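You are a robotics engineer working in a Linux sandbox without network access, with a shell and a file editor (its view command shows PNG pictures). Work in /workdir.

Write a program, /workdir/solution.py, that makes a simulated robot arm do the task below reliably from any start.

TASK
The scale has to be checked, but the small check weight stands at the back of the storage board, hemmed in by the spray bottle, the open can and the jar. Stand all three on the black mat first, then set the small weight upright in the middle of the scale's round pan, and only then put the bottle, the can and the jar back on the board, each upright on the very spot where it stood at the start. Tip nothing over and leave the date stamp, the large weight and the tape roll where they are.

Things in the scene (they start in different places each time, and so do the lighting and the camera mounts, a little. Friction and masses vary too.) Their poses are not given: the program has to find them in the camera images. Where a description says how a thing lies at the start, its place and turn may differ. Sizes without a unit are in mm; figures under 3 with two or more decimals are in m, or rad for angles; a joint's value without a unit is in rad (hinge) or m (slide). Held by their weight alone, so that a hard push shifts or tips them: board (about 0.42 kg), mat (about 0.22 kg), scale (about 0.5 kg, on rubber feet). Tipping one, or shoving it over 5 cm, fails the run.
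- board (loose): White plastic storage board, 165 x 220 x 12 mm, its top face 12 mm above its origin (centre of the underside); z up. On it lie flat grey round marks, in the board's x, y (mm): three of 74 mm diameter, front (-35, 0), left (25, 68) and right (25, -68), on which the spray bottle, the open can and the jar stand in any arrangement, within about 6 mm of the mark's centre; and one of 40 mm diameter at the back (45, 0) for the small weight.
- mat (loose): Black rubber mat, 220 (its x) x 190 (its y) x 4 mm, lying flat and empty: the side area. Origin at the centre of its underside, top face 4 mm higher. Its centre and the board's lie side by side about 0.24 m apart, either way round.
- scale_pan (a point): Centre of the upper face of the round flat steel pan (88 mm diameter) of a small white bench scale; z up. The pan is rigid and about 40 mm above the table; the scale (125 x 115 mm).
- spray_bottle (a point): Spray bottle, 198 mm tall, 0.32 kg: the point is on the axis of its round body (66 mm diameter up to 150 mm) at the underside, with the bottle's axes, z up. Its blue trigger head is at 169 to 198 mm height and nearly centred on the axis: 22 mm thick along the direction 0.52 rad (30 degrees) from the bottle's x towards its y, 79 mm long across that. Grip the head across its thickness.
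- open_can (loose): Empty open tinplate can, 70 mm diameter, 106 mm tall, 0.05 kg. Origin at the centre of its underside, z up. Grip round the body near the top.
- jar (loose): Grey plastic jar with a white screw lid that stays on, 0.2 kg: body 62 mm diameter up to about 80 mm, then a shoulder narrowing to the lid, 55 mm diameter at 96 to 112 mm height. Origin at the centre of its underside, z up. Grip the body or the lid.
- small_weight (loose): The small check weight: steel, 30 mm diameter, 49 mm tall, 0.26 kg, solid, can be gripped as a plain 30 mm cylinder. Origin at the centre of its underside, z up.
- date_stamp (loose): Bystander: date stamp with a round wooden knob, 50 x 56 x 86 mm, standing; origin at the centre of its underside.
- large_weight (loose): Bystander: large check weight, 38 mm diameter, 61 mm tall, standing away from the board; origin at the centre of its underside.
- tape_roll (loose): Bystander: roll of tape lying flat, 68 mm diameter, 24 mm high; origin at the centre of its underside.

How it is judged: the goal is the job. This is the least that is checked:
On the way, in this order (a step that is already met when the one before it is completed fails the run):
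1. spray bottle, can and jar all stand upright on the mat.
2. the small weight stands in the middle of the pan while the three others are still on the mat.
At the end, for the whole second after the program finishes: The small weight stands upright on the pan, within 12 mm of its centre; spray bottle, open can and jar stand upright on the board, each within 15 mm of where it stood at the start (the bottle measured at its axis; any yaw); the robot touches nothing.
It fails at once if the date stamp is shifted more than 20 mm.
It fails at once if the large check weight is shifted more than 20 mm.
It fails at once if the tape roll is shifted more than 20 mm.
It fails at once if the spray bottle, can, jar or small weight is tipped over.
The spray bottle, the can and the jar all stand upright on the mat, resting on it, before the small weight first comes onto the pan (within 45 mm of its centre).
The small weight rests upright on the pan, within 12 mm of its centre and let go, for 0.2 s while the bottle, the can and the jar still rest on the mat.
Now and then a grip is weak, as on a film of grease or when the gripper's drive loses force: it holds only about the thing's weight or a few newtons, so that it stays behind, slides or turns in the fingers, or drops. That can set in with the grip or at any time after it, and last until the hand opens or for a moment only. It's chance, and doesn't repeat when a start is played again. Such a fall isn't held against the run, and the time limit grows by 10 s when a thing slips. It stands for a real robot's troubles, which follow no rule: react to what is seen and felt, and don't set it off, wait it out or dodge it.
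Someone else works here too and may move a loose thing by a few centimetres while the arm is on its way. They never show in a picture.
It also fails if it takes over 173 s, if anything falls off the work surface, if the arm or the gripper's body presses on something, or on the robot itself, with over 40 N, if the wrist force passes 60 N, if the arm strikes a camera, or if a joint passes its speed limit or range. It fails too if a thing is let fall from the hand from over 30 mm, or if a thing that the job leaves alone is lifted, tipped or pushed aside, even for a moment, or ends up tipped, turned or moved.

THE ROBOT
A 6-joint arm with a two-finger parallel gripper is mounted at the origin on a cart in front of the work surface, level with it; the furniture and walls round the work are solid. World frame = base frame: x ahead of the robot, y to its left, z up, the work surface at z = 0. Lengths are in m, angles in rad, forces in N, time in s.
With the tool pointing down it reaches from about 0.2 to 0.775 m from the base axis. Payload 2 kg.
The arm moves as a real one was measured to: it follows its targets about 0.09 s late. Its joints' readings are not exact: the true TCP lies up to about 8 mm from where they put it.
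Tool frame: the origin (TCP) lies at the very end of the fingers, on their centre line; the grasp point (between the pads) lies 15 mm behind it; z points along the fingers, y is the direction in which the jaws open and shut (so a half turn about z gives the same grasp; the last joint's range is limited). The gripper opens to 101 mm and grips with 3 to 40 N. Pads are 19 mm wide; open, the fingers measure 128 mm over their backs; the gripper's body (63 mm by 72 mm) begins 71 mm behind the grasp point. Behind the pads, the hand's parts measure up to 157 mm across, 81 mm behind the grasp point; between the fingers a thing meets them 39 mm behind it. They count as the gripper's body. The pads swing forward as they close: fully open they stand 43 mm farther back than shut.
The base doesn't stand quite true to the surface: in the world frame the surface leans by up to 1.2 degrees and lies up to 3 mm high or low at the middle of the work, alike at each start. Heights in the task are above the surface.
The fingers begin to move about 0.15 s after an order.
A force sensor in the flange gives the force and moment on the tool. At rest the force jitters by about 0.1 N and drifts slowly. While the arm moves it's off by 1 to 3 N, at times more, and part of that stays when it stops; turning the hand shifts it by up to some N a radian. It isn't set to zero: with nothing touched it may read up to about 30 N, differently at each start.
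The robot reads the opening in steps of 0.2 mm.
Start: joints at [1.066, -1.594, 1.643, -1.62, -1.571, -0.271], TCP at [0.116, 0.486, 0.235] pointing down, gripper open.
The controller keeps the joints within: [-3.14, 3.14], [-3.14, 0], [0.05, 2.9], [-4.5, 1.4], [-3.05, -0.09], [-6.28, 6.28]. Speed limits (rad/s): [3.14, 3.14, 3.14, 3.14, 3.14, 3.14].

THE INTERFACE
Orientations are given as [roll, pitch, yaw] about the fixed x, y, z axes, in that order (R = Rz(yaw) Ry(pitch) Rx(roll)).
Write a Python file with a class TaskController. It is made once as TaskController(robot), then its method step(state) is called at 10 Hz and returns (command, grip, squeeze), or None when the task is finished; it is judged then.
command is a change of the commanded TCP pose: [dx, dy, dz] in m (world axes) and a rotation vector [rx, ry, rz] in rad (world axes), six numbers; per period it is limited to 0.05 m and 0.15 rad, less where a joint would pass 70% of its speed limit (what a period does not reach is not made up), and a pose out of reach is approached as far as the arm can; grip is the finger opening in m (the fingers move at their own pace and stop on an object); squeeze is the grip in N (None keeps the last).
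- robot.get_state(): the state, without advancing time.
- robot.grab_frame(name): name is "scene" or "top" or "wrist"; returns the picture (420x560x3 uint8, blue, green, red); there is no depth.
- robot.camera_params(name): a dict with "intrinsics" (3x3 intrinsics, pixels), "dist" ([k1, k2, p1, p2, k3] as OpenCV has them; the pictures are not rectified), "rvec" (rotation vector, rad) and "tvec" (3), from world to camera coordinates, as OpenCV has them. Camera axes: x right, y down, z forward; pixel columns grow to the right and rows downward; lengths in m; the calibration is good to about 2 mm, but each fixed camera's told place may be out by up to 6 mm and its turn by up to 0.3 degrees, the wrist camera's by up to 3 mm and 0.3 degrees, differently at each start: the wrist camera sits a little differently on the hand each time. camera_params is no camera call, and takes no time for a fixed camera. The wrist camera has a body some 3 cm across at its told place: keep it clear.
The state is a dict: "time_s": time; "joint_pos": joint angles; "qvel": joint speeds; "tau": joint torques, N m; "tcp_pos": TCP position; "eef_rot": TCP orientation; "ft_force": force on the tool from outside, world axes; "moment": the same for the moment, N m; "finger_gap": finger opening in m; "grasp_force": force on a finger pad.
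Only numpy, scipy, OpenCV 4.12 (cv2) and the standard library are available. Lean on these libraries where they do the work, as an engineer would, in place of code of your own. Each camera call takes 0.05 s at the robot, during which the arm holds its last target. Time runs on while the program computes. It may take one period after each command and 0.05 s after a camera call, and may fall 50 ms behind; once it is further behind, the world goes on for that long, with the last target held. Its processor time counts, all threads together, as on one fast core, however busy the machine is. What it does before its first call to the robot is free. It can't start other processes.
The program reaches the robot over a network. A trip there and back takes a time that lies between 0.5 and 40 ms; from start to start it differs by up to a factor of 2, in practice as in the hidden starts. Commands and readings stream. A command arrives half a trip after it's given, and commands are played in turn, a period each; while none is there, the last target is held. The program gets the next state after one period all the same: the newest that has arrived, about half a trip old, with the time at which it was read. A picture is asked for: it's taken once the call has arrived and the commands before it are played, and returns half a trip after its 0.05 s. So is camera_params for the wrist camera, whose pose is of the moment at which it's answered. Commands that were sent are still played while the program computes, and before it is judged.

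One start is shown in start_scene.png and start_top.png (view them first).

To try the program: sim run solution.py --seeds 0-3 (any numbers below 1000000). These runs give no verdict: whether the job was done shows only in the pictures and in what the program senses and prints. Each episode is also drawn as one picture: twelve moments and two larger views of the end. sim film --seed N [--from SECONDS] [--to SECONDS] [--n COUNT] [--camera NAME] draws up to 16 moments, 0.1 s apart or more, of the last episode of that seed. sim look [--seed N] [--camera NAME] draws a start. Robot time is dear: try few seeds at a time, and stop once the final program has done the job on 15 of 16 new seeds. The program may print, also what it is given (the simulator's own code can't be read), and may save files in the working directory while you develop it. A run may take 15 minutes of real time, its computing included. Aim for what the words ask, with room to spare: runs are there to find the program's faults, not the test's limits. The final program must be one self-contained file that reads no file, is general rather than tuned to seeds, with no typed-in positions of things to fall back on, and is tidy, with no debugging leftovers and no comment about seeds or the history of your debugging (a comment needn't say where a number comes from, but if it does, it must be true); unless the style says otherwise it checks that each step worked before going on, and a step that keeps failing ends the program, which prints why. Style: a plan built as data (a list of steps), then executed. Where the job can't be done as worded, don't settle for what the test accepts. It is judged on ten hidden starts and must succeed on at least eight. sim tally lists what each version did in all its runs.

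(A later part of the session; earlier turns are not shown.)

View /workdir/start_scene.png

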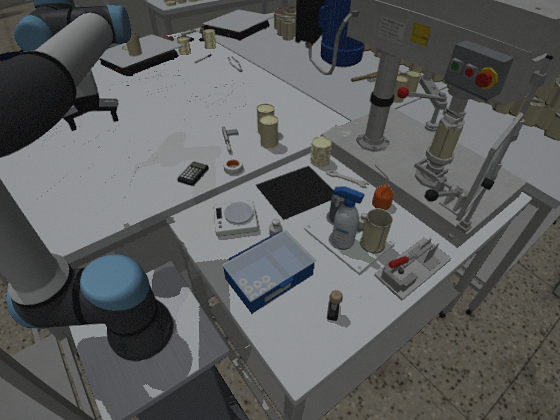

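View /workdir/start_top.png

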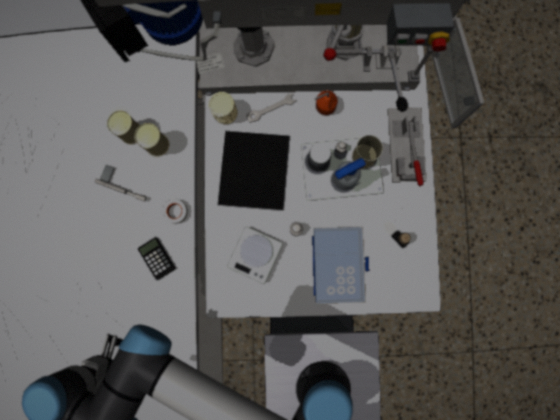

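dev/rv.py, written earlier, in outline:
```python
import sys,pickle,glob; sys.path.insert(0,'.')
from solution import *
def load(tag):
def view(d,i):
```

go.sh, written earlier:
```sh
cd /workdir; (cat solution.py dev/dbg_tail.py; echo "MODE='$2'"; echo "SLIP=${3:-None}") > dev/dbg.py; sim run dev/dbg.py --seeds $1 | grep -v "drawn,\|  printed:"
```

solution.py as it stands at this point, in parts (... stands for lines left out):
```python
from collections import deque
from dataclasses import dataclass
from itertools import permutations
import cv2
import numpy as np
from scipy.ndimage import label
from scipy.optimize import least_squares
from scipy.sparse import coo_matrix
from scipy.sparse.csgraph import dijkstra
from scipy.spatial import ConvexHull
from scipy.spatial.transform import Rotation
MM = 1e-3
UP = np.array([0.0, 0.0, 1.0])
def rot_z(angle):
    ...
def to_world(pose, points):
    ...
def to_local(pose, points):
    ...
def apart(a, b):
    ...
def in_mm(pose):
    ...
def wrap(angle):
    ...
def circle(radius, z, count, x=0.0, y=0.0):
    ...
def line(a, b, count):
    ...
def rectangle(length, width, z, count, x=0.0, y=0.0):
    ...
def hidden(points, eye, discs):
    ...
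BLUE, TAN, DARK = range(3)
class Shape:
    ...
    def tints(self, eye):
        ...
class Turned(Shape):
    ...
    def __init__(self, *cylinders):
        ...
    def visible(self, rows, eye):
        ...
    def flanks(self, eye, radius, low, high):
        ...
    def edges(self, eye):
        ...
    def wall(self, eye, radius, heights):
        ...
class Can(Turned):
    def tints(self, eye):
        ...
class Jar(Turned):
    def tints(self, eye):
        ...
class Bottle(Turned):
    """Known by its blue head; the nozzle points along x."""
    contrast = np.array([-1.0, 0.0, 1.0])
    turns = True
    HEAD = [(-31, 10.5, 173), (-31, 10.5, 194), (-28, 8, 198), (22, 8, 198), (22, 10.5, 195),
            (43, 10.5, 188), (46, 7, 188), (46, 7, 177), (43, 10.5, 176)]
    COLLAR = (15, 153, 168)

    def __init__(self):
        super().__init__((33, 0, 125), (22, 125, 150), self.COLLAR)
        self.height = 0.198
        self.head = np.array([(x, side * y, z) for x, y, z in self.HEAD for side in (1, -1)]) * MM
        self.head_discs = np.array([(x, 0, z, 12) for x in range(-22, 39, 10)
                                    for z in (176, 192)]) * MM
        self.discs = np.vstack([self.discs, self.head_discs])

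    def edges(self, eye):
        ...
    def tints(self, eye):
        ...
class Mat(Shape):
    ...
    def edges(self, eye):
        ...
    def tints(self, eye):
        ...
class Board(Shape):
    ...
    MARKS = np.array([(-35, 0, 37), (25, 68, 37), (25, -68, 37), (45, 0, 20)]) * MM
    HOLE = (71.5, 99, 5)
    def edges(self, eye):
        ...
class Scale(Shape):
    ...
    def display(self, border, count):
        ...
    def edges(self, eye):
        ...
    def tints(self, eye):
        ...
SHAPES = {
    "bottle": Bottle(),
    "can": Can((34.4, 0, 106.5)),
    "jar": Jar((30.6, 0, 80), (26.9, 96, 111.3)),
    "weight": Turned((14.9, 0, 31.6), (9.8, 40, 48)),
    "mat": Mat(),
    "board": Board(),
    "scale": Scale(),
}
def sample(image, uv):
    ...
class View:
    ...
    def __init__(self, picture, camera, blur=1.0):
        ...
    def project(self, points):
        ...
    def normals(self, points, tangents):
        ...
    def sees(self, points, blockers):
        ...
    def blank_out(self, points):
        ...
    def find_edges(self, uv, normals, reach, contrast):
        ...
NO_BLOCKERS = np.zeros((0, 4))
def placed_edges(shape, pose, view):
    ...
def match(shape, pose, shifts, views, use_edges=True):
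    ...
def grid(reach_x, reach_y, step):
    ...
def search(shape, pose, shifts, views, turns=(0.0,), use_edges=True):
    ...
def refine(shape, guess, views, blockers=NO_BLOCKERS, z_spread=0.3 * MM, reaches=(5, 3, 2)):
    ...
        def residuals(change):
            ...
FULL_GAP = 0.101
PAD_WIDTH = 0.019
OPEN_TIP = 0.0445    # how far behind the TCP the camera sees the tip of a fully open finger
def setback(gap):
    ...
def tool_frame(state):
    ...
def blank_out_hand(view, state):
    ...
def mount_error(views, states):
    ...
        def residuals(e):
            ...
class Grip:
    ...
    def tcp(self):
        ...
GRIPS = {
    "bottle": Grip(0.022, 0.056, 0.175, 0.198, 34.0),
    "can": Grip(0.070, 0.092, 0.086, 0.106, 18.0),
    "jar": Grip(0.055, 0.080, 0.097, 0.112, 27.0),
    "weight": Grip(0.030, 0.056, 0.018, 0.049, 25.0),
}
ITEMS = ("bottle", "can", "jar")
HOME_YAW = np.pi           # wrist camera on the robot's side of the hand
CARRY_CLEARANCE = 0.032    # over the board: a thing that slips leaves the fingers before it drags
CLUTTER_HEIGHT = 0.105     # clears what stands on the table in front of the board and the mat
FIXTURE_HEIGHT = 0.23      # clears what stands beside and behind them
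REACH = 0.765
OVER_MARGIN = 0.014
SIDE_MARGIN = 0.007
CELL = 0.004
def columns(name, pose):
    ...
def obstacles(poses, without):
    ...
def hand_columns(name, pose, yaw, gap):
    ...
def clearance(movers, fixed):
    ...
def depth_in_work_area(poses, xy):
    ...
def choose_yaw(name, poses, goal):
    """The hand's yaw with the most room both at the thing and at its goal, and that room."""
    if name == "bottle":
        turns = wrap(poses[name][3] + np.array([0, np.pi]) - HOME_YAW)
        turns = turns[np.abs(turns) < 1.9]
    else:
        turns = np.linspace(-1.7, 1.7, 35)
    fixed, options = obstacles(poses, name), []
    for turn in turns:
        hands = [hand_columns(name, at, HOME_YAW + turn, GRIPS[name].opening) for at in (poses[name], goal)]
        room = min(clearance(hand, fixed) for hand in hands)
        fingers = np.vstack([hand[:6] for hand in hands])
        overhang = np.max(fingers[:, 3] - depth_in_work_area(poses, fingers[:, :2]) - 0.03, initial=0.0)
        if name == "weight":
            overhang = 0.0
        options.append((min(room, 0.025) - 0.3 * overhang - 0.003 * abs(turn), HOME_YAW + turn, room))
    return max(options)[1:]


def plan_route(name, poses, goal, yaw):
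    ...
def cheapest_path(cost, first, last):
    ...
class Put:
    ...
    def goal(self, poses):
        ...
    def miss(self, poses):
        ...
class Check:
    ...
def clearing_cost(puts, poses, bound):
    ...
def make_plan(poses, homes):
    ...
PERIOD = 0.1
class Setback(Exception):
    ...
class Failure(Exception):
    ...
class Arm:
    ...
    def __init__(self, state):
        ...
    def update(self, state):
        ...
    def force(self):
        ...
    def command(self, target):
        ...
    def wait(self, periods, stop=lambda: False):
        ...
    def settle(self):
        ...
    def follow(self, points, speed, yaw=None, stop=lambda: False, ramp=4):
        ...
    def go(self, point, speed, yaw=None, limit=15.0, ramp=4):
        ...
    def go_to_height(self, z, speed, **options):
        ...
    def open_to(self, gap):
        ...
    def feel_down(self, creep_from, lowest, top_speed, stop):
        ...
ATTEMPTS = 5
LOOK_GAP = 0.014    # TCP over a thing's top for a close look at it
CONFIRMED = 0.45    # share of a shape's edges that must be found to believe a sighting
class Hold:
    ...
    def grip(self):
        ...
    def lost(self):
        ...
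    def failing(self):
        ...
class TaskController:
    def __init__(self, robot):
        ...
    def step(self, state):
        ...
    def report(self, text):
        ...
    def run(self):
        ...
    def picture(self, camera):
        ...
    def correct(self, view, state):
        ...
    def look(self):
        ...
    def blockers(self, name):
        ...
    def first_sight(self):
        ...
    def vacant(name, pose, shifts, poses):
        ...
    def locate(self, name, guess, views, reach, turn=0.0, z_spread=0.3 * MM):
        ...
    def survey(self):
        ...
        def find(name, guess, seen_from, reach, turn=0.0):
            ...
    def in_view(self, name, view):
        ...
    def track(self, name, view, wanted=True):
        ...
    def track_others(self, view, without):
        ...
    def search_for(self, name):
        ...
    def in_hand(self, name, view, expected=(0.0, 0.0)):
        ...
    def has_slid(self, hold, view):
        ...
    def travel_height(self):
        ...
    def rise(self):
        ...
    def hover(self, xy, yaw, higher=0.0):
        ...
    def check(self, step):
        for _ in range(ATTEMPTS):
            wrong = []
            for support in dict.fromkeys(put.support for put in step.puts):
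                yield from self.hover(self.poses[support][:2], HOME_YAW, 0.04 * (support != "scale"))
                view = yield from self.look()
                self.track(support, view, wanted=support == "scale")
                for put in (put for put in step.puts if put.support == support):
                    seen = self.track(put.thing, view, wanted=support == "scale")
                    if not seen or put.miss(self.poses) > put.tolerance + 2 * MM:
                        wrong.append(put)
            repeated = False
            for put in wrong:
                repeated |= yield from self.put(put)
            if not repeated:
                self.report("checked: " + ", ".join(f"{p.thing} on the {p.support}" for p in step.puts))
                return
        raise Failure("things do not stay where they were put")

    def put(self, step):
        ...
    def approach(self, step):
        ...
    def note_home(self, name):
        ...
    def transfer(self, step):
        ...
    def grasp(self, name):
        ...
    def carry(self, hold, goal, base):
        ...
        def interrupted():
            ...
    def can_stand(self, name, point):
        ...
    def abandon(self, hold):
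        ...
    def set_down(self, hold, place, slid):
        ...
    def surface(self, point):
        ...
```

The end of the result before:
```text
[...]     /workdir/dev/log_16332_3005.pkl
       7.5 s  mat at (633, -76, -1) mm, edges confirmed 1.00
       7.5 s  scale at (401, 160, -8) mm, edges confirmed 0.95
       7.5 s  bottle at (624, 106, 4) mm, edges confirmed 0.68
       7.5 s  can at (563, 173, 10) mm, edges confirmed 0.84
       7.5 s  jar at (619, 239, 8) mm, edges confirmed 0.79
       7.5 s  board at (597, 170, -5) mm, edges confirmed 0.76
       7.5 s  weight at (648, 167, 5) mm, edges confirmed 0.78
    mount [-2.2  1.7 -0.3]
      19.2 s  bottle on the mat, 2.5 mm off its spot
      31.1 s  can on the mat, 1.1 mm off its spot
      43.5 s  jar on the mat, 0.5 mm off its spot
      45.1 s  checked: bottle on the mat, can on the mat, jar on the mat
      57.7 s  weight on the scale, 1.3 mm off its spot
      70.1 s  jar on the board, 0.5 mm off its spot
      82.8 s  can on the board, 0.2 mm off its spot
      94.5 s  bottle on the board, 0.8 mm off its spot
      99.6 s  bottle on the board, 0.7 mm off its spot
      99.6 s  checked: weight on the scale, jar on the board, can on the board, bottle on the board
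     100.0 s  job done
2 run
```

```bash
cd /workdir; python3 dev/rv.py 16332_3005 e 95 100; python3 dev/rv.py 16332_3004 e 0 110 | grep bottle; bash dev/go.sh 106,116,123,132,134,141,146,156,162,164,140,110,117,138,142,158 survey | grep -v "peaks.*}$\|giving\|scale at.*0.[89]\|mat at.*1.00\|can at.*0.[789]\|jar at.*0.[789]\|board at.*0.[6789]\|weight at.*0.[789]"
```

```text
49 96.3 scale 0.008 [-0.4  0.6 -1.6 -0.2] 0.94
49 96.3 weight 0.008 [-0.4  1.  -0.   0. ] 0.87
50 97.6 board 0.008 [-0.7 -0.2 -0.  -0.2] 0.78
50 97.6 jar 0.008 [ 0.6  0.7 -0.   0. ] 0.81
50 97.6 can 0.008 [ 1.2  0.9 -0.   0. ] 0.85
50 97.6 bottle 0.008 [ -1.8  -3.1   0.  -13.8] 0.17
50 97.6 bottle 0.07 [ -5.6  -6.9  -0.  156.3] 0.12
51 98.8 bottle 0.008 [ 0.1 -0.  -0.  -0.1] 0.73
51 98.8 mat 0.008 [-3.7 -0.4 -0.   0.1] 1.00
51 98.8 board 0.008 [ 0.9  0.4 -0.1 -0.2] 0.76
51 98.8 can 0.008 [ 0.3  0.6 -0.   0. ] 0.82
51 98.8 jar 0.008 [ 1.9  1.2 -0.   0. ] 0.84
52 99.6 bottle 0.008 [-0.1 -0.1 -0.   0.1] 0.73
5 8.1 bottle 0.06 [2.4 6.2 1.7 9.9] 0.52
13 24.3 bottle 0.008 [ 0.4  0.6 -0.   0.1] 0.67
13 24.3 bottle 0.07 [ 0.4  0.6 -0.   0.1] 0.67
14 25.2 bottle 0.008 [ 0.1 -0.1 -0.  -0.1] 0.68
14 25.2 bottle 0.07 [ 0.1 -0.1 -0.  -0.1] 0.68
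15 27.0 bottle hand [0.4 0.7] 0.69
16 28.1 bottle hand [0.5 0.8] 0.66
17 31.1 bottle hand [0.6 0.8] 0.72
18 33.9 bottle 0.008 [-0.2  0.3  0.  -0.5] 0.57
18 33.9 bottle 0.07 [-0.2  0.3  0.  -0.5] 0.57
25 47.6 bottle 0.008 [-1.8 -2.5 -0.  -0. ] 0.69
25 47.6 bottle 0.07 [-1.7 -2.5 -0.   0.1] 0.69
38 77.5 bottle 0.008 [-0.5 -0.2  0.   0.1] 0.63
38 77.5 bottle 0.07 [-0.5 -0.1  0.   0.1] 0.63
39 78.3 bottle 0.008 [-0.  -0.2  0.  -0.1] 0.59
39 78.3 bottle 0.07 [ 0.  -0.2  0.  -0.1] 0.59
40 80.1 bottle hand [0.2 0.2] 0.69
41 81.2 bottle hand [0.2 0.2] 0.69
42 84.2 bottle hand [0.2 0.2] 0.69
43 88.0 bottle 0.008 [ 0.7  0.6 -0.   0.5] 0.65
43 88.0 bottle 0.07 [ 0.7  0.6 -0.   0.5] 0.65
51 106.5 bottle 0.008 [-1.4 -1.4 -0.   0.1] 0.76
seed 106: ran (9.53 s, 1.71 s of it while the program computed)
    /workdir/dev/log_16459_3075.pkl
       7.3 s  bottle at (609, -125, 9) mm, edges confirmed 0.72
    mount [-0.2 -0.5  0.7]
seed 116: ran (9.77 s, 1.65 s of it while the program computed)
    /workdir/dev/log_16459_3077.pkl
       7.4 s  bottle at (621, 254, 5) mm, edges confirmed 0.53
       7.4 s  jar at (635, 120, 12) mm, edges confirmed 0.64
    mount [-2.2  1.5 -0.9]
seed 123: ran (9.43 s, 1.72 s of it while the program computed)
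  peaks (forces smoothed over 0.04 s; joint_speed as a share of its limit): {'wrist_N': 1.05, 'joint_speed': 0.52}; upsets: ['mat was moved 18 mm at 4.0 s']
    /workdir/dev/log_16459_3079.pkl
       7.1 s  mat at (603, 192, -6) mm, edges confirmed 0.99
       7.1 s  bottle at (540, -30, 7) mm, edges confirmed 0.73
    mount [0.3 0.2 1. ]
seed 132: ran (9.52 s, 1.61 s of it while the program computed)
    /workdir/dev/log_16459_3076.pkl
       7.2 s  bottle at (630, 37, 8) mm, edges confirmed 0.51
       7.2 s  jar at (648, -102, 8) mm, edges confirmed 0.68
    mount [-0.3 -1.3  0.9]
seed 134: ran (10.8 s, 1.59 s of it while the program computed)
    /workdir/dev/log_16473_3107.pkl
       8.5 s  bottle at (534, -55, 15) mm, edges confirmed 0.69
       8.5 s  jar at (596, -119, 12) mm, edges confirmed 0.57
    mount [-1.2  1.9 -1.6]
seed 141: ran (9.58 s, 1.71 s of it while the program computed)
    /workdir/dev/log_16474_3110.pkl
       7.2 s  bottle at (606, 32, 5) mm, edges confirmed 0.52
       7.2 s  jar at (594, -100, 11) mm, edges confirmed 0.69
    mount [ 1.4 -0.9  2.2]
seed 146: ran (10.5 s, 1.71 s of it while the program computed)
    /workdir/dev/log_16474_3113.pkl
       8.2 s  bottle at (608, 123, 10) mm, edges confirmed 0.52
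       8.2 s  can at (551, 191, 10) mm, edges confirmed 0.68
    mount [ 1.6 -2.6  0.1]
seed 156: ran (9.51 s, 1.69 s of it while the program computed)
    /workdir/dev/log_16475_3121.pkl
       7.2 s  bottle at (622, -123, 10) mm, edges confirmed 0.77
       7.2 s  jar at (569, -48, 10) mm, edges confirmed 0.68
    mount [ 1.5 -0.9 -0.8]
seed 162: ran (9.51 s, 1.59 s of it while the program computed)
    /workdir/dev/log_16488_3139.pkl
       7.2 s  bottle at (611, -130, 11) mm, edges confirmed 0.76
       7.2 s  jar at (538, -67, 12) mm, edges confirmed 0.68
    mount [-2.6  1.2 -1.5]
seed 164: ran (10.47 s, 1.57 s of it while the program computed)
    /workdir/dev/log_16489_3142.pkl
       8.2 s  bottle at (635, 124, 4) mm, edges confirmed 0.64
    mount [ 0.4 -1.9 -0.2]
seed 140: ran (9.99 s, 1.59 s of it while the program computed)
    /workdir/dev/log_16489_3150.pkl
       7.8 s  bottle at (648, 256, 2) mm, edges confirmed 0.82
    mount [-0.3  0.7  0.9]
seed 110: ran (11.17 s, 1.56 s of it while the program computed)
    /workdir/dev/log_16490_3153.pkl
       8.9 s  bottle at (613, 17, 8) mm, edges confirmed 0.61
       8.9 s  weight at (628, -50, 6) mm, edges confirmed 0.66
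    mount [ 1.5 -0.2  1.7]
seed 117: ran (10.59 s, 1.62 s of it while the program computed)
    /workdir/dev/log_16501_3171.pkl
       8.3 s  bottle at (573, 193, 8) mm, edges confirmed 0.74
       8.3 s  can at (636, 257, 9) mm, edges confirmed 0.69
       8.3 s  weight at (654, 188, 7) mm, edges confirmed 0.64
    mount [-0.8 -0.2 -2.9]
seed 138: ran (9.89 s, 1.61 s of it while the program computed)
    /workdir/dev/log_16503_3179.pkl
       7.6 s  bottle at (610, 109, 5) mm, edges confirmed 0.63
       7.6 s  can at (593, 245, 4) mm, edges confirmed 0.66
       7.6 s  jar at (545, 174, 12) mm, edges confirmed 0.61
    mount [-1.2  3.5 -0.1]
seed 142: ran (9.45 s, 1.68 s of it while the program computed)
    /workdir/dev/log_16504_3182.pkl
       7.1 s  bottle at (560, -65, 8) mm, edges confirmed 0.57
    mount [ 1.8 -1.1  0.6]
seed 158: ran (11.22 s, 1.7 s of it while the program computed)
    /workdir/dev/log_16505_3190.pkl
       8.9 s  bottle at (558, -38, 11) mm, edges confirmed 0.76
       8.9 s  weight at (638, -38, 6) mm, edges confirmed 0.68
    mount [ 1.  -1.8  0.6]
16 run
```

```bash
cd /workdir; cat > dev/z4.py <<'E'
import sys; sys.path.insert(0,'dev')
from rv import *
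def crop(d,i,p,n='bottle',h=100,S=380):
    v=view(d,i);s=S/2/h;c=v.project(p[:3]+UP*.185)
    im=cv2.resize(cv2.getRectSubPix(v.image,(2*h,2*h),tuple(c)).astype('uint8'),(S,S),interpolation=cv2.INTER_CUBIC)
    for u in v.project(placed_edges(SHAPES[n],p,v)[0]): cv2.circle(im,tuple(int(a) for a in ((u-c)*s+S/2-.5)*16),18,(0,0,255),-1,cv2.LINE_AA,4)
    return im
o=[]
d=load('16332_3005');e=[e for e in d['ev'] if e[1]=='bottle' and e[2]==.008]
o+=[crop(d,50,[x for x in e if x[0]==50][0][5]),crop(d,52,e[-1][3])]
d=load('16332_3004');e={e[0]:e for e in d['ev'] if e[1]=='bottle'}
o+=[crop(d,i,e[i][3]) for i in (14,18,39)]
for t in('16459_3077','16459_3076','16474_3110','16474_3113','16332_3004'):
    d=load(t);o+=[crop(d,i,d['poses']['bottle']) for i in (4,5)]
cv2.imwrite('dev/m.png',np.vstack([np.hstack(o[i:i+5]) for i in(0,5,10)]))
E
python3 dev/z4.py
```

View /workdir/dev/m.png

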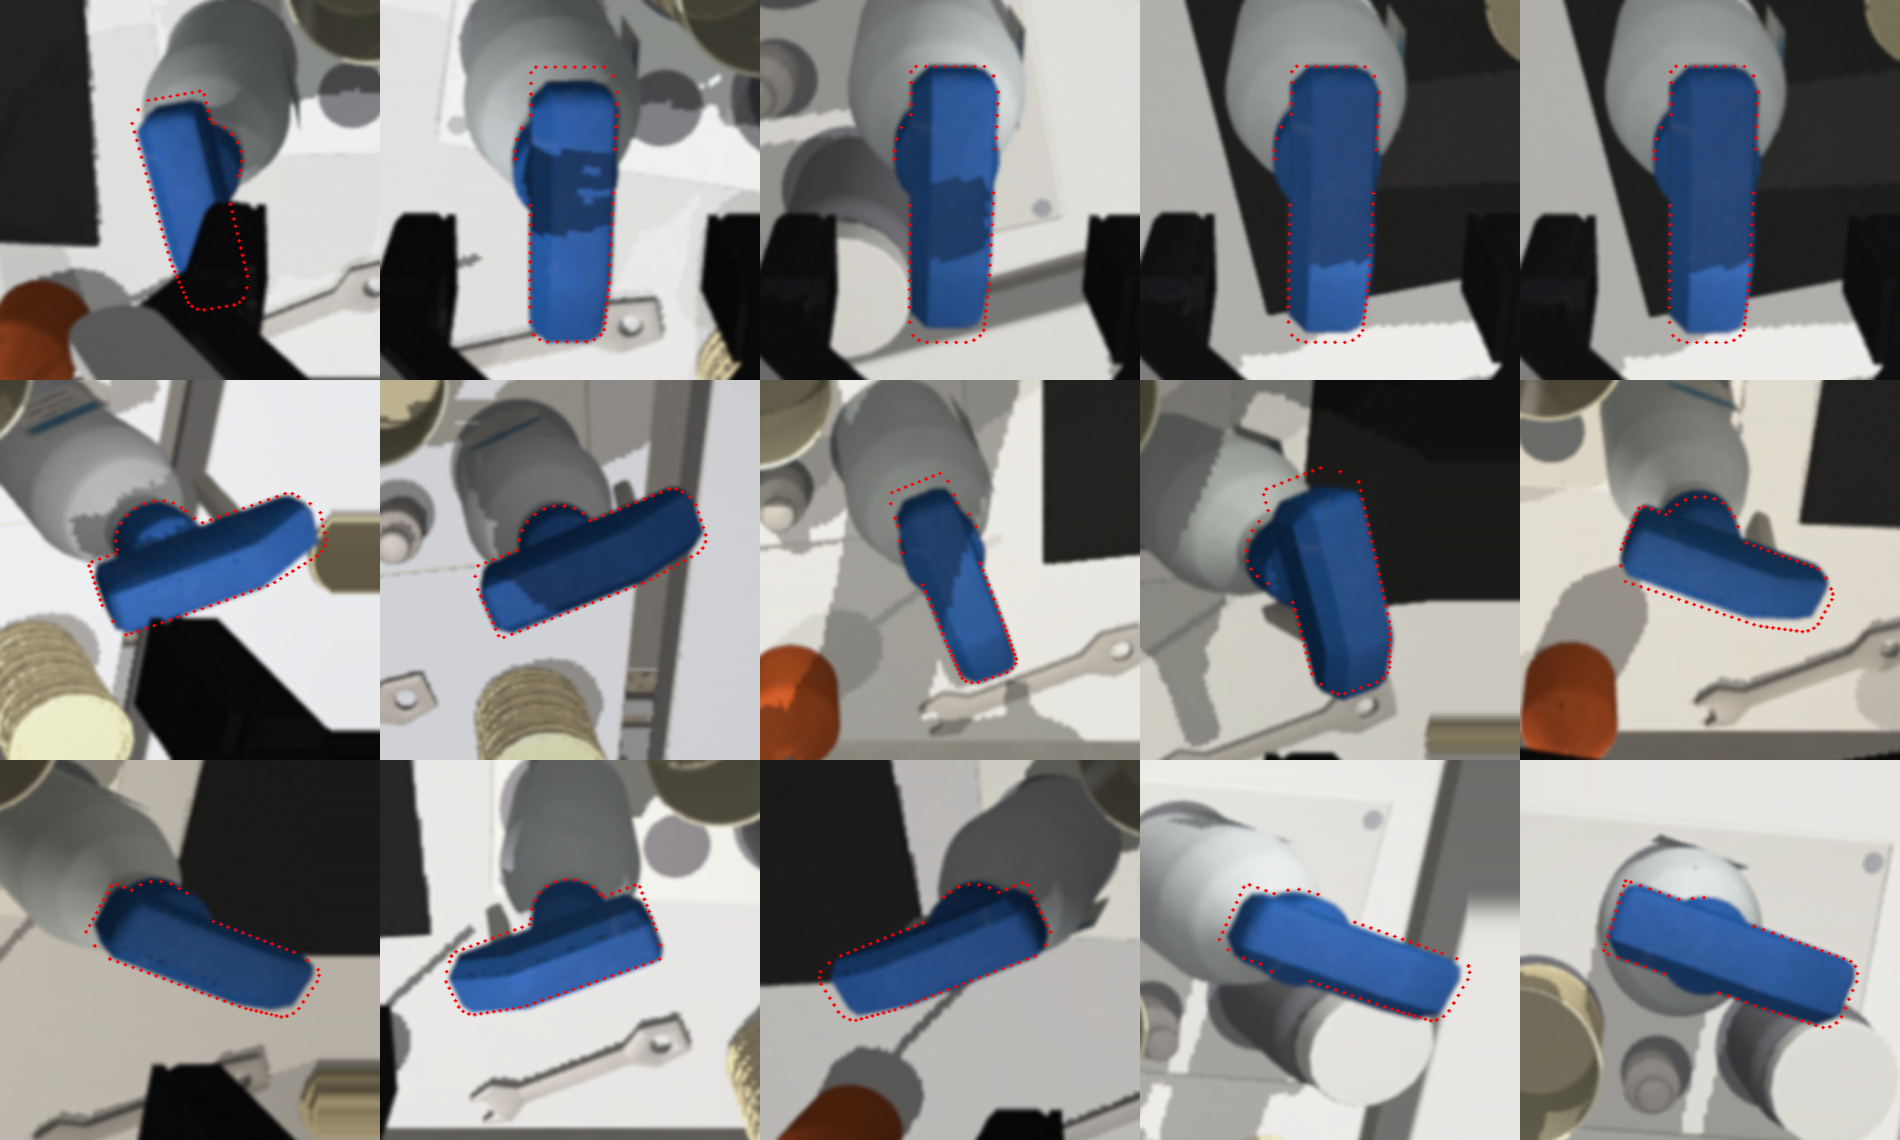

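```bash
cd /workdir; cat > dev/z5.py <<'E'
import sys,os; sys.path.insert(0,'dev')
from rv import *
D=[]
for f in sorted(glob.glob('dev/rec_*')+glob.glob('dev/log_*')):
    d=load(f[8:-4])
    P=d.get('poses') or d['frames'][6]['poses']
    if len(d['frames'])<8: D+=[(view(d,i),P['bottle']) for i in (4,5)]
    else:
        e=[e for e in d['ev'] if e[1]=='bottle' and e[2]==.008 and e[4]>.5];D+=[(view(d,x[0]),x[3]) for x in e[1::3]]
print(len(D))
def mk(x):
    class B(Bottle):
        HEAD=[tuple(r) for r in x[:-3].reshape(-1,3)];COLLAR=(x[-3],x[-2],168)
    return B()
x=np.r_[np.array([(-27,10,175),(-30,7,178),(-30,7,194),(-27,10.5,194),(-27,8,198),(22,8,198),(22,10.5,195),(42,10.5,188),(45,7,188),(45,7,178),(42,10.5,177)]).ravel(),15,153,0].astype(float)
def cost(x):
    s=mk(x);c=[]
    for v,p in D:
        pts,t=placed_edges(s,p,v);k=v.sees(pts,NO_BLOCKERS)
        if k.sum()<20: continue
        o,w=v.find_edges(v.project(pts[k]),v.normals(pts[k],t[k]),5,s.contrast);c.append(np.mean(np.log1p(np.where(w>.2,o,5)**2)))
    return np.mean(c)
for it in range(6):
    s=mk(x);r=[refine(s,p,[v],z_spread=.001) for v,p in D];D=[(v,np.r_[q[0][:2],p[2],q[0][3]]) for (v,p),q in zip(D,r)]
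    c0=cost(x);print(c0,np.mean([q[1] for q in r]),np.min([q[1] for q in r]))
    for j in range(len(x)-1):
        for k in ((1.5,-1.5) if it<3 else (.6,-.6)):
            y=x.copy();y[j]+=k;c=cost(y)
            if c<c0-5e-4: x,c0=y,c;break
print(x[:-3].reshape(-1,3).round(1).tolist(),x[-3:])
E
time OMP_NUM_THREADS=1 python3 dev/z5.py
```

```text
71
0.4081216090720105 0.8584786358160914 0.4909551317908072
0.2705467220567758 0.9341951094891804 0.5328579628100505
0.27108562622371074 0.9345352779789121 0.5330701718694546
0.26936673018840346 0.9326344283773232 0.5326478077575318
0.2438605583401334 0.9432313706000205 0.5535354112768947
0.2416197200884287 0.9416868586206057 0.5366430442502749
[[-24.9, 10.0, 175.0], [-30.0, 7.0, 178.6], [-31.5, 7.0, 194.6], [-27.0, 10.5, 194.0], [-25.5, 8.0, 198.0], [22.0, 8.0, 198.0], [21.4, 10.5, 195.6], [40.5, 10.5, 185.9], [45.0, 7.0, 187.4], [45.0, 6.1, 176.5], [42.0, 10.5, 177.0]] [ 15.  152.4   0. ]

real	0m23.629s
user	0m22.973s
sys	0m0.573s
```

```bash
cd /workdir; python3 - <<'E'
s=open('solution.py').read()
def R(a,b):
    global s
    assert s.count(a)==1,(a,s.count(a)); s=s.replace(a,b)
def B(a,b,new):
    global s
    i=s.index(a);j=s.index(b,i) if b else len(s); s=s[:i]+new+s[j:]
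B('    HEAD = [','    def __init__(self):\n        super','''    # Corners of the head (x, half thickness, z) and the collar under it, in mm.
    HEAD = [(-25, 10, 175), (-30, 7, 178.5), (-31, 7, 194.5), (-27, 10.5, 194), (-25.5, 8, 198), (22, 8, 198),
            (21.5, 10.5, 195.5), (40.5, 10.5, 186), (45, 7, 187.5), (45, 6, 176.5), (42, 10.5, 177)]
    COLLAR = (15, 152.5, 168)

''')
R('''            wrong = []
''','''            wrong = []
            yield from self.rise()
            self.arm.gap = FULL_GAP
''')
R('fingers[:, :2]) - 0.03,','fingers[:, :2]) - 0.02,')
open('solution.py','w').write(s)
E
cat > dev/z6.py <<'E'
import sys,os; sys.path.insert(0,'dev')
from rv import *
import solution
for f in sorted(glob.glob('dev/rec_*')+glob.glob('dev/log_*')):
    d=load(f[8:-4]);P=d.get('poses') or d['frames'][6]['poses']
    c=TaskController.__new__(TaskController);V={'top':view(d,0),'scene':view(d,1)};c.picture=lambda n:V[n]
    s=c.first_sight();dr=np.median([P[n][:3]-s[n][:3] for n in s],0)
    sc=[search(SHAPES["scale"], np.array([0.42, y, 0, 0]), grid(0.16, 0.162, 0.006), list(V.values()),np.arange(-0.6, 0.61, 0.3))[1] for y in (0.16, -0.16)]
    print(f[8:18],dr[:2]*1e3,[round(apart(P[n],s[n][:3]+dr)*1e3) for n in s],np.round(sorted(sc),2).tolist(),[round(float(np.linalg.norm(Board.MARKS[:3,:2]-to_local(P['board'],P[n][:3])[:2],axis=1).min()*1e3)) for n in ITEMS])
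E
OMP_NUM_THREADS=1 python3 dev/z6.py; bash dev/go.sh 300 shift; bash dev/go.sh 301,302 slip "{1:8,3:4,5:12,6:14}"
```

```text
16332_3004 [1.6 7.9] [4, 2, 2, 173, 3] [0.47, 1.31] [3, 4, 3]
16332_3005 [-1.6 11.9] [14, 2, 4, 3, 1] [0.66, 1.01] [4, 4, 3]
16459_3075 [-0.4  7.1] [5, 3, 4, 1, 5] [0.58, 1.34] [6, 1, 3]
16459_3076 [-4.5  8. ] [1, 0, 2, 2, 2] [0.53, 1.13] [7, 1, 0]
16459_3077 [-1.2  6.9] [0, 3, 3, 1, 5] [0.47, 0.86] [4, 1, 4]
16459_3079 [-5.6  2.2] [18, 2, 0, 4, 9] [0.59, 0.94] [4, 4, 3]
16473_3107 [ 0.9 13.6] [4, 3, 2, 0, 5] [0.33, 1.22] [3, 3, 2]
16474_3110 [0.6 8.6] [2, 9, 7, 1, 6] [0.64, 1.09] [2, 2, 2]
16474_3113 [-4.1 -0.3] [1, 2, 6, 2, 5] [0.47, 0.93] [2, 1, 3]
16475_3121 [-2.2  9. ] [2, 0, 5, 1, 6] [0.53, 1.09] [3, 2, 3]
16488_3139 [0.2 4.2] [1, 5, 3, 1, 8] [0.47, 0.99] [6, 2, 2]
16489_3142 [0.7 9.2] [2, 1, 6, 3, 3] [0.45, 1.16] [1, 5, 3]
16489_3150 [-3.7  8.1] [4, 1, 2, 1, 6] [0.63, 0.96] [3, 1, 4]
16490_3153 [4.3 9. ] [4, 1, 1, 2, 8] [0.49, 0.82] [6, 3, 2]
16501_3171 [2.  8.7] [3, 4, 6, 1, 7] [0.32, 1.05] [1, 1, 3]
16503_3179 [-1.3  8. ] [3, 1, 11, 1, 2] [0.5, 0.94] [2, 2, 5]
16504_3182 [0.8 4.8] [0, 6, 2, 3, 12] [0.49, 0.76] [8, 1, 2]
16505_3190 [5.3 9.7] [5, 2, 3, 4, 8] [0.55, 1.14] [2, 4, 4]
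15516_2507 [-4.2  5.3] [0, 2, 4, 6, 9] [0.42, 1.11] [5, 4, 2]
15769_2650 [-3.2 10.1] [1, 2, 0, 81, 4] [0.48, 1.23] [2, 2, 4]
15773_2648 [ 0.7 10.8] [3, 11, 4, 4, 2] [0.41, 0.78] [4, 3, 1]
15777_2649 [-8.5  2.2] [5, 1, 5, 6, 6] [0.67, 0.89] [5, 5, 1]
15777_2652 [-0.2  3.5] [2, 3, 2, 2, 7] [0.51, 0.95] [4, 5, 1]
15933_2742 [0.8 8.2] [5, 2, 1, 6, 4] [0.66, 1.08] [3, 4, 3]
15937_2743 [-2.2  9.3] [1, 3, 4, 0, 7] [0.59, 0.9] [2, 5, 5]
15960_2741 [-2.2  8.5] [0, 0, 1, 72, 6] [0.55, 1.09] [4, 2, 3]
15967_2744 [-7.5  4.7] [0, 10, 2, 2, 6] [0.49, 0.83] [6, 3, 0]
16062_2792 [-4.2 10.8] [2, 2, 2, 3, 10] [0.59, 1.05] [4, 1, 3]
16086_2808 [ 2.8 12.1] [7, 0, 3, 3, 3] [0.4, 1.0] [4, 4, 1]
seed 300: ran (117.09 s, 2.65 s of it while the program computed)
  peaks (forces smoothed over 0.04 s; joint_speed as a share of its limit): {'wrist_N': 16.47, 'joint_speed': 0.62}; upsets: ['mat was moved 15 mm at 13.1 s']
    /workdir/dev/log_16653_3380.pkl
       8.8 s  mat at (568, 216, -6) mm, edges confirmed 1.00
       8.8 s  scale at (380, -253, 0) mm, edges confirmed 0.91
       8.8 s  bottle at (595, -91, 8) mm, edges confirmed 0.67
       8.8 s  can at (607, 43, 7) mm, edges confirmed 0.78
       8.8 s  jar at (538, -24, 12) mm, edges confirmed 0.71
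       8.8 s  board at (574, -26, 1) mm, edges confirmed 0.80
       8.8 s  weight at (615, -29, 9) mm, edges confirmed 0.68
    mount [ 1.  -1.7  0.4]
    inject shift
      11.3 s  the can stands 34 mm from where it was expected
      18.6 s  the mat stands 16 mm from where it was expected
      23.2 s  can on the mat, 0.7 mm off its spot
    inject shift
      25.5 s  the jar stands 35 mm from where it was expected
      37.1 s  jar on the mat, 0.8 mm off its spot
      50.4 s  bottle on the mat, 2.0 mm off its spot
      52.6 s  checked: can on the mat, jar on the mat, bottle on the mat
    inject shift
      54.1 s  the weight stands 35 mm from where it was expected
      67.5 s  weight on the scale, 0.6 mm off its spot
    inject shift
      70.2 s  the bottle stands 34 mm from where it was expected
      83.1 s  bottle on the board, 0.1 mm off its spot
    inject shift
      86.1 s  the jar stands 35 mm from where it was expected
      96.9 s  jar on the board, 1.1 mm off its spot
    inject shift
     100.3 s  the can stands 34 mm from where it was expected
     111.5 s  can on the board, 0.6 mm off its spot
     115.6 s  checked: weight on the scale, bottle on the board, jar on the board, can on the board
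     115.6 s  job done
1 run
seed 301: ran (128.99 s, 2.8 s of it while the program computed)
  peaks (forces smoothed over 0.04 s; joint_speed as a share of its limit): {'wrist_N': 14.33, 'joint_speed': 0.53}; upsets: ['mat was moved 23 mm at 11.1 s']
    /workdir/dev/log_16775_3405.pkl
       7.0 s  mat at (581, 207, -5) mm, edges confirmed 1.00
       7.0 s  scale at (384, 205, -9) mm, edges confirmed 0.92
       7.0 s  bottle at (621, 40, 9) mm, edges confirmed 0.78
       7.0 s  can at (631, -94, 8) mm, edges confirmed 0.80
       7.0 s  jar at (565, -36, 12) mm, edges confirmed 0.71
       7.0 s  board at (600, -31, -3) mm, edges confirmed 0.80
       7.0 s  weight at (560, -118, 11) mm, edges confirmed 0.70
    mount [ 1.3  0.4 -0.7]
    inject bottle
      17.4 s  bottle: the grip faded on the way
      18.7 s  the mat stands 23 mm from where it was expected
      27.7 s  bottle on the mat, 0.7 mm off its spot
    inject jar
      37.8 s  jar: the grip faded on the way
      49.1 s  jar on the mat, 0.9 mm off its spot
    inject can
      61.7 s  can: the grip faded on the way
      71.9 s  can on the mat, 0.2 mm off its spot
      74.2 s  checked: bottle on the mat, jar on the mat, can on the mat
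      88.2 s  weight on the scale, 0.9 mm off its spot
     100.3 s  can on the board, 1.3 mm off its spot
     112.3 s  jar on the board, 1.5 mm off its spot
     123.9 s  bottle on the board, 0.2 mm off its spot
     127.5 s  checked: weight on the scale, can on the board, jar on the board, bottle on the board
     127.5 s  job done
seed 302: ran (134.67 s, 2.66 s of it while the program computed)
  peaks (forces smoothed over 0.04 s; joint_speed as a share of its limit): {'wrist_N': 11.57, 'joint_speed': 0.52}; upsets: ['mat was moved 35 mm at 12.4 s']
    /workdir/dev/log_16775_3406.pkl
       7.3 s  mat at (609, 215, -7) mm, edges confirmed 1.00
       7.3 s  scale at (397, 218, -8) mm, edges confirmed 0.87
       7.3 s  bottle at (622, 30, 8) mm, edges confirmed 0.48
       7.3 s  can at (623, -104, 8) mm, edges confirmed 0.74
       7.3 s  jar at (562, -35, 12) mm, edges confirmed 0.79
       7.3 s  board at (595, -37, 2) mm, edges confirmed 0.78
       7.3 s  weight at (638, -34, 7) mm, edges confirmed 0.77
    mount [ 2.7 -0.4  0.2]
    inject bottle
      18.7 s  bottle: the grip faded on the way
      20.0 s  the mat stands 36 mm from where it was expected
      29.4 s  bottle on the mat, 1.1 mm off its spot
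    inject jar
      40.4 s  jar: the grip faded on the way
      51.9 s  jar on the mat, 0.6 mm off its spot
    inject can
      64.0 s  can: the grip faded on the way
      74.8 s  can on the mat, 0.5 mm off its spot
      77.3 s  checked: bottle on the mat, jar on the mat, can on the mat
      91.1 s  weight on the scale, 0.9 mm off its spot
     103.8 s  can on the board, 0.9 mm off its spot
     116.6 s  jar on the board, 0.8 mm off its spot
     129.0 s  bottle on the board, 1.4 mm off its spot
     133.2 s  checked: weight on the scale, can on the board, jar on the board, bottle on the board
     133.2 s  job done
2 run
```

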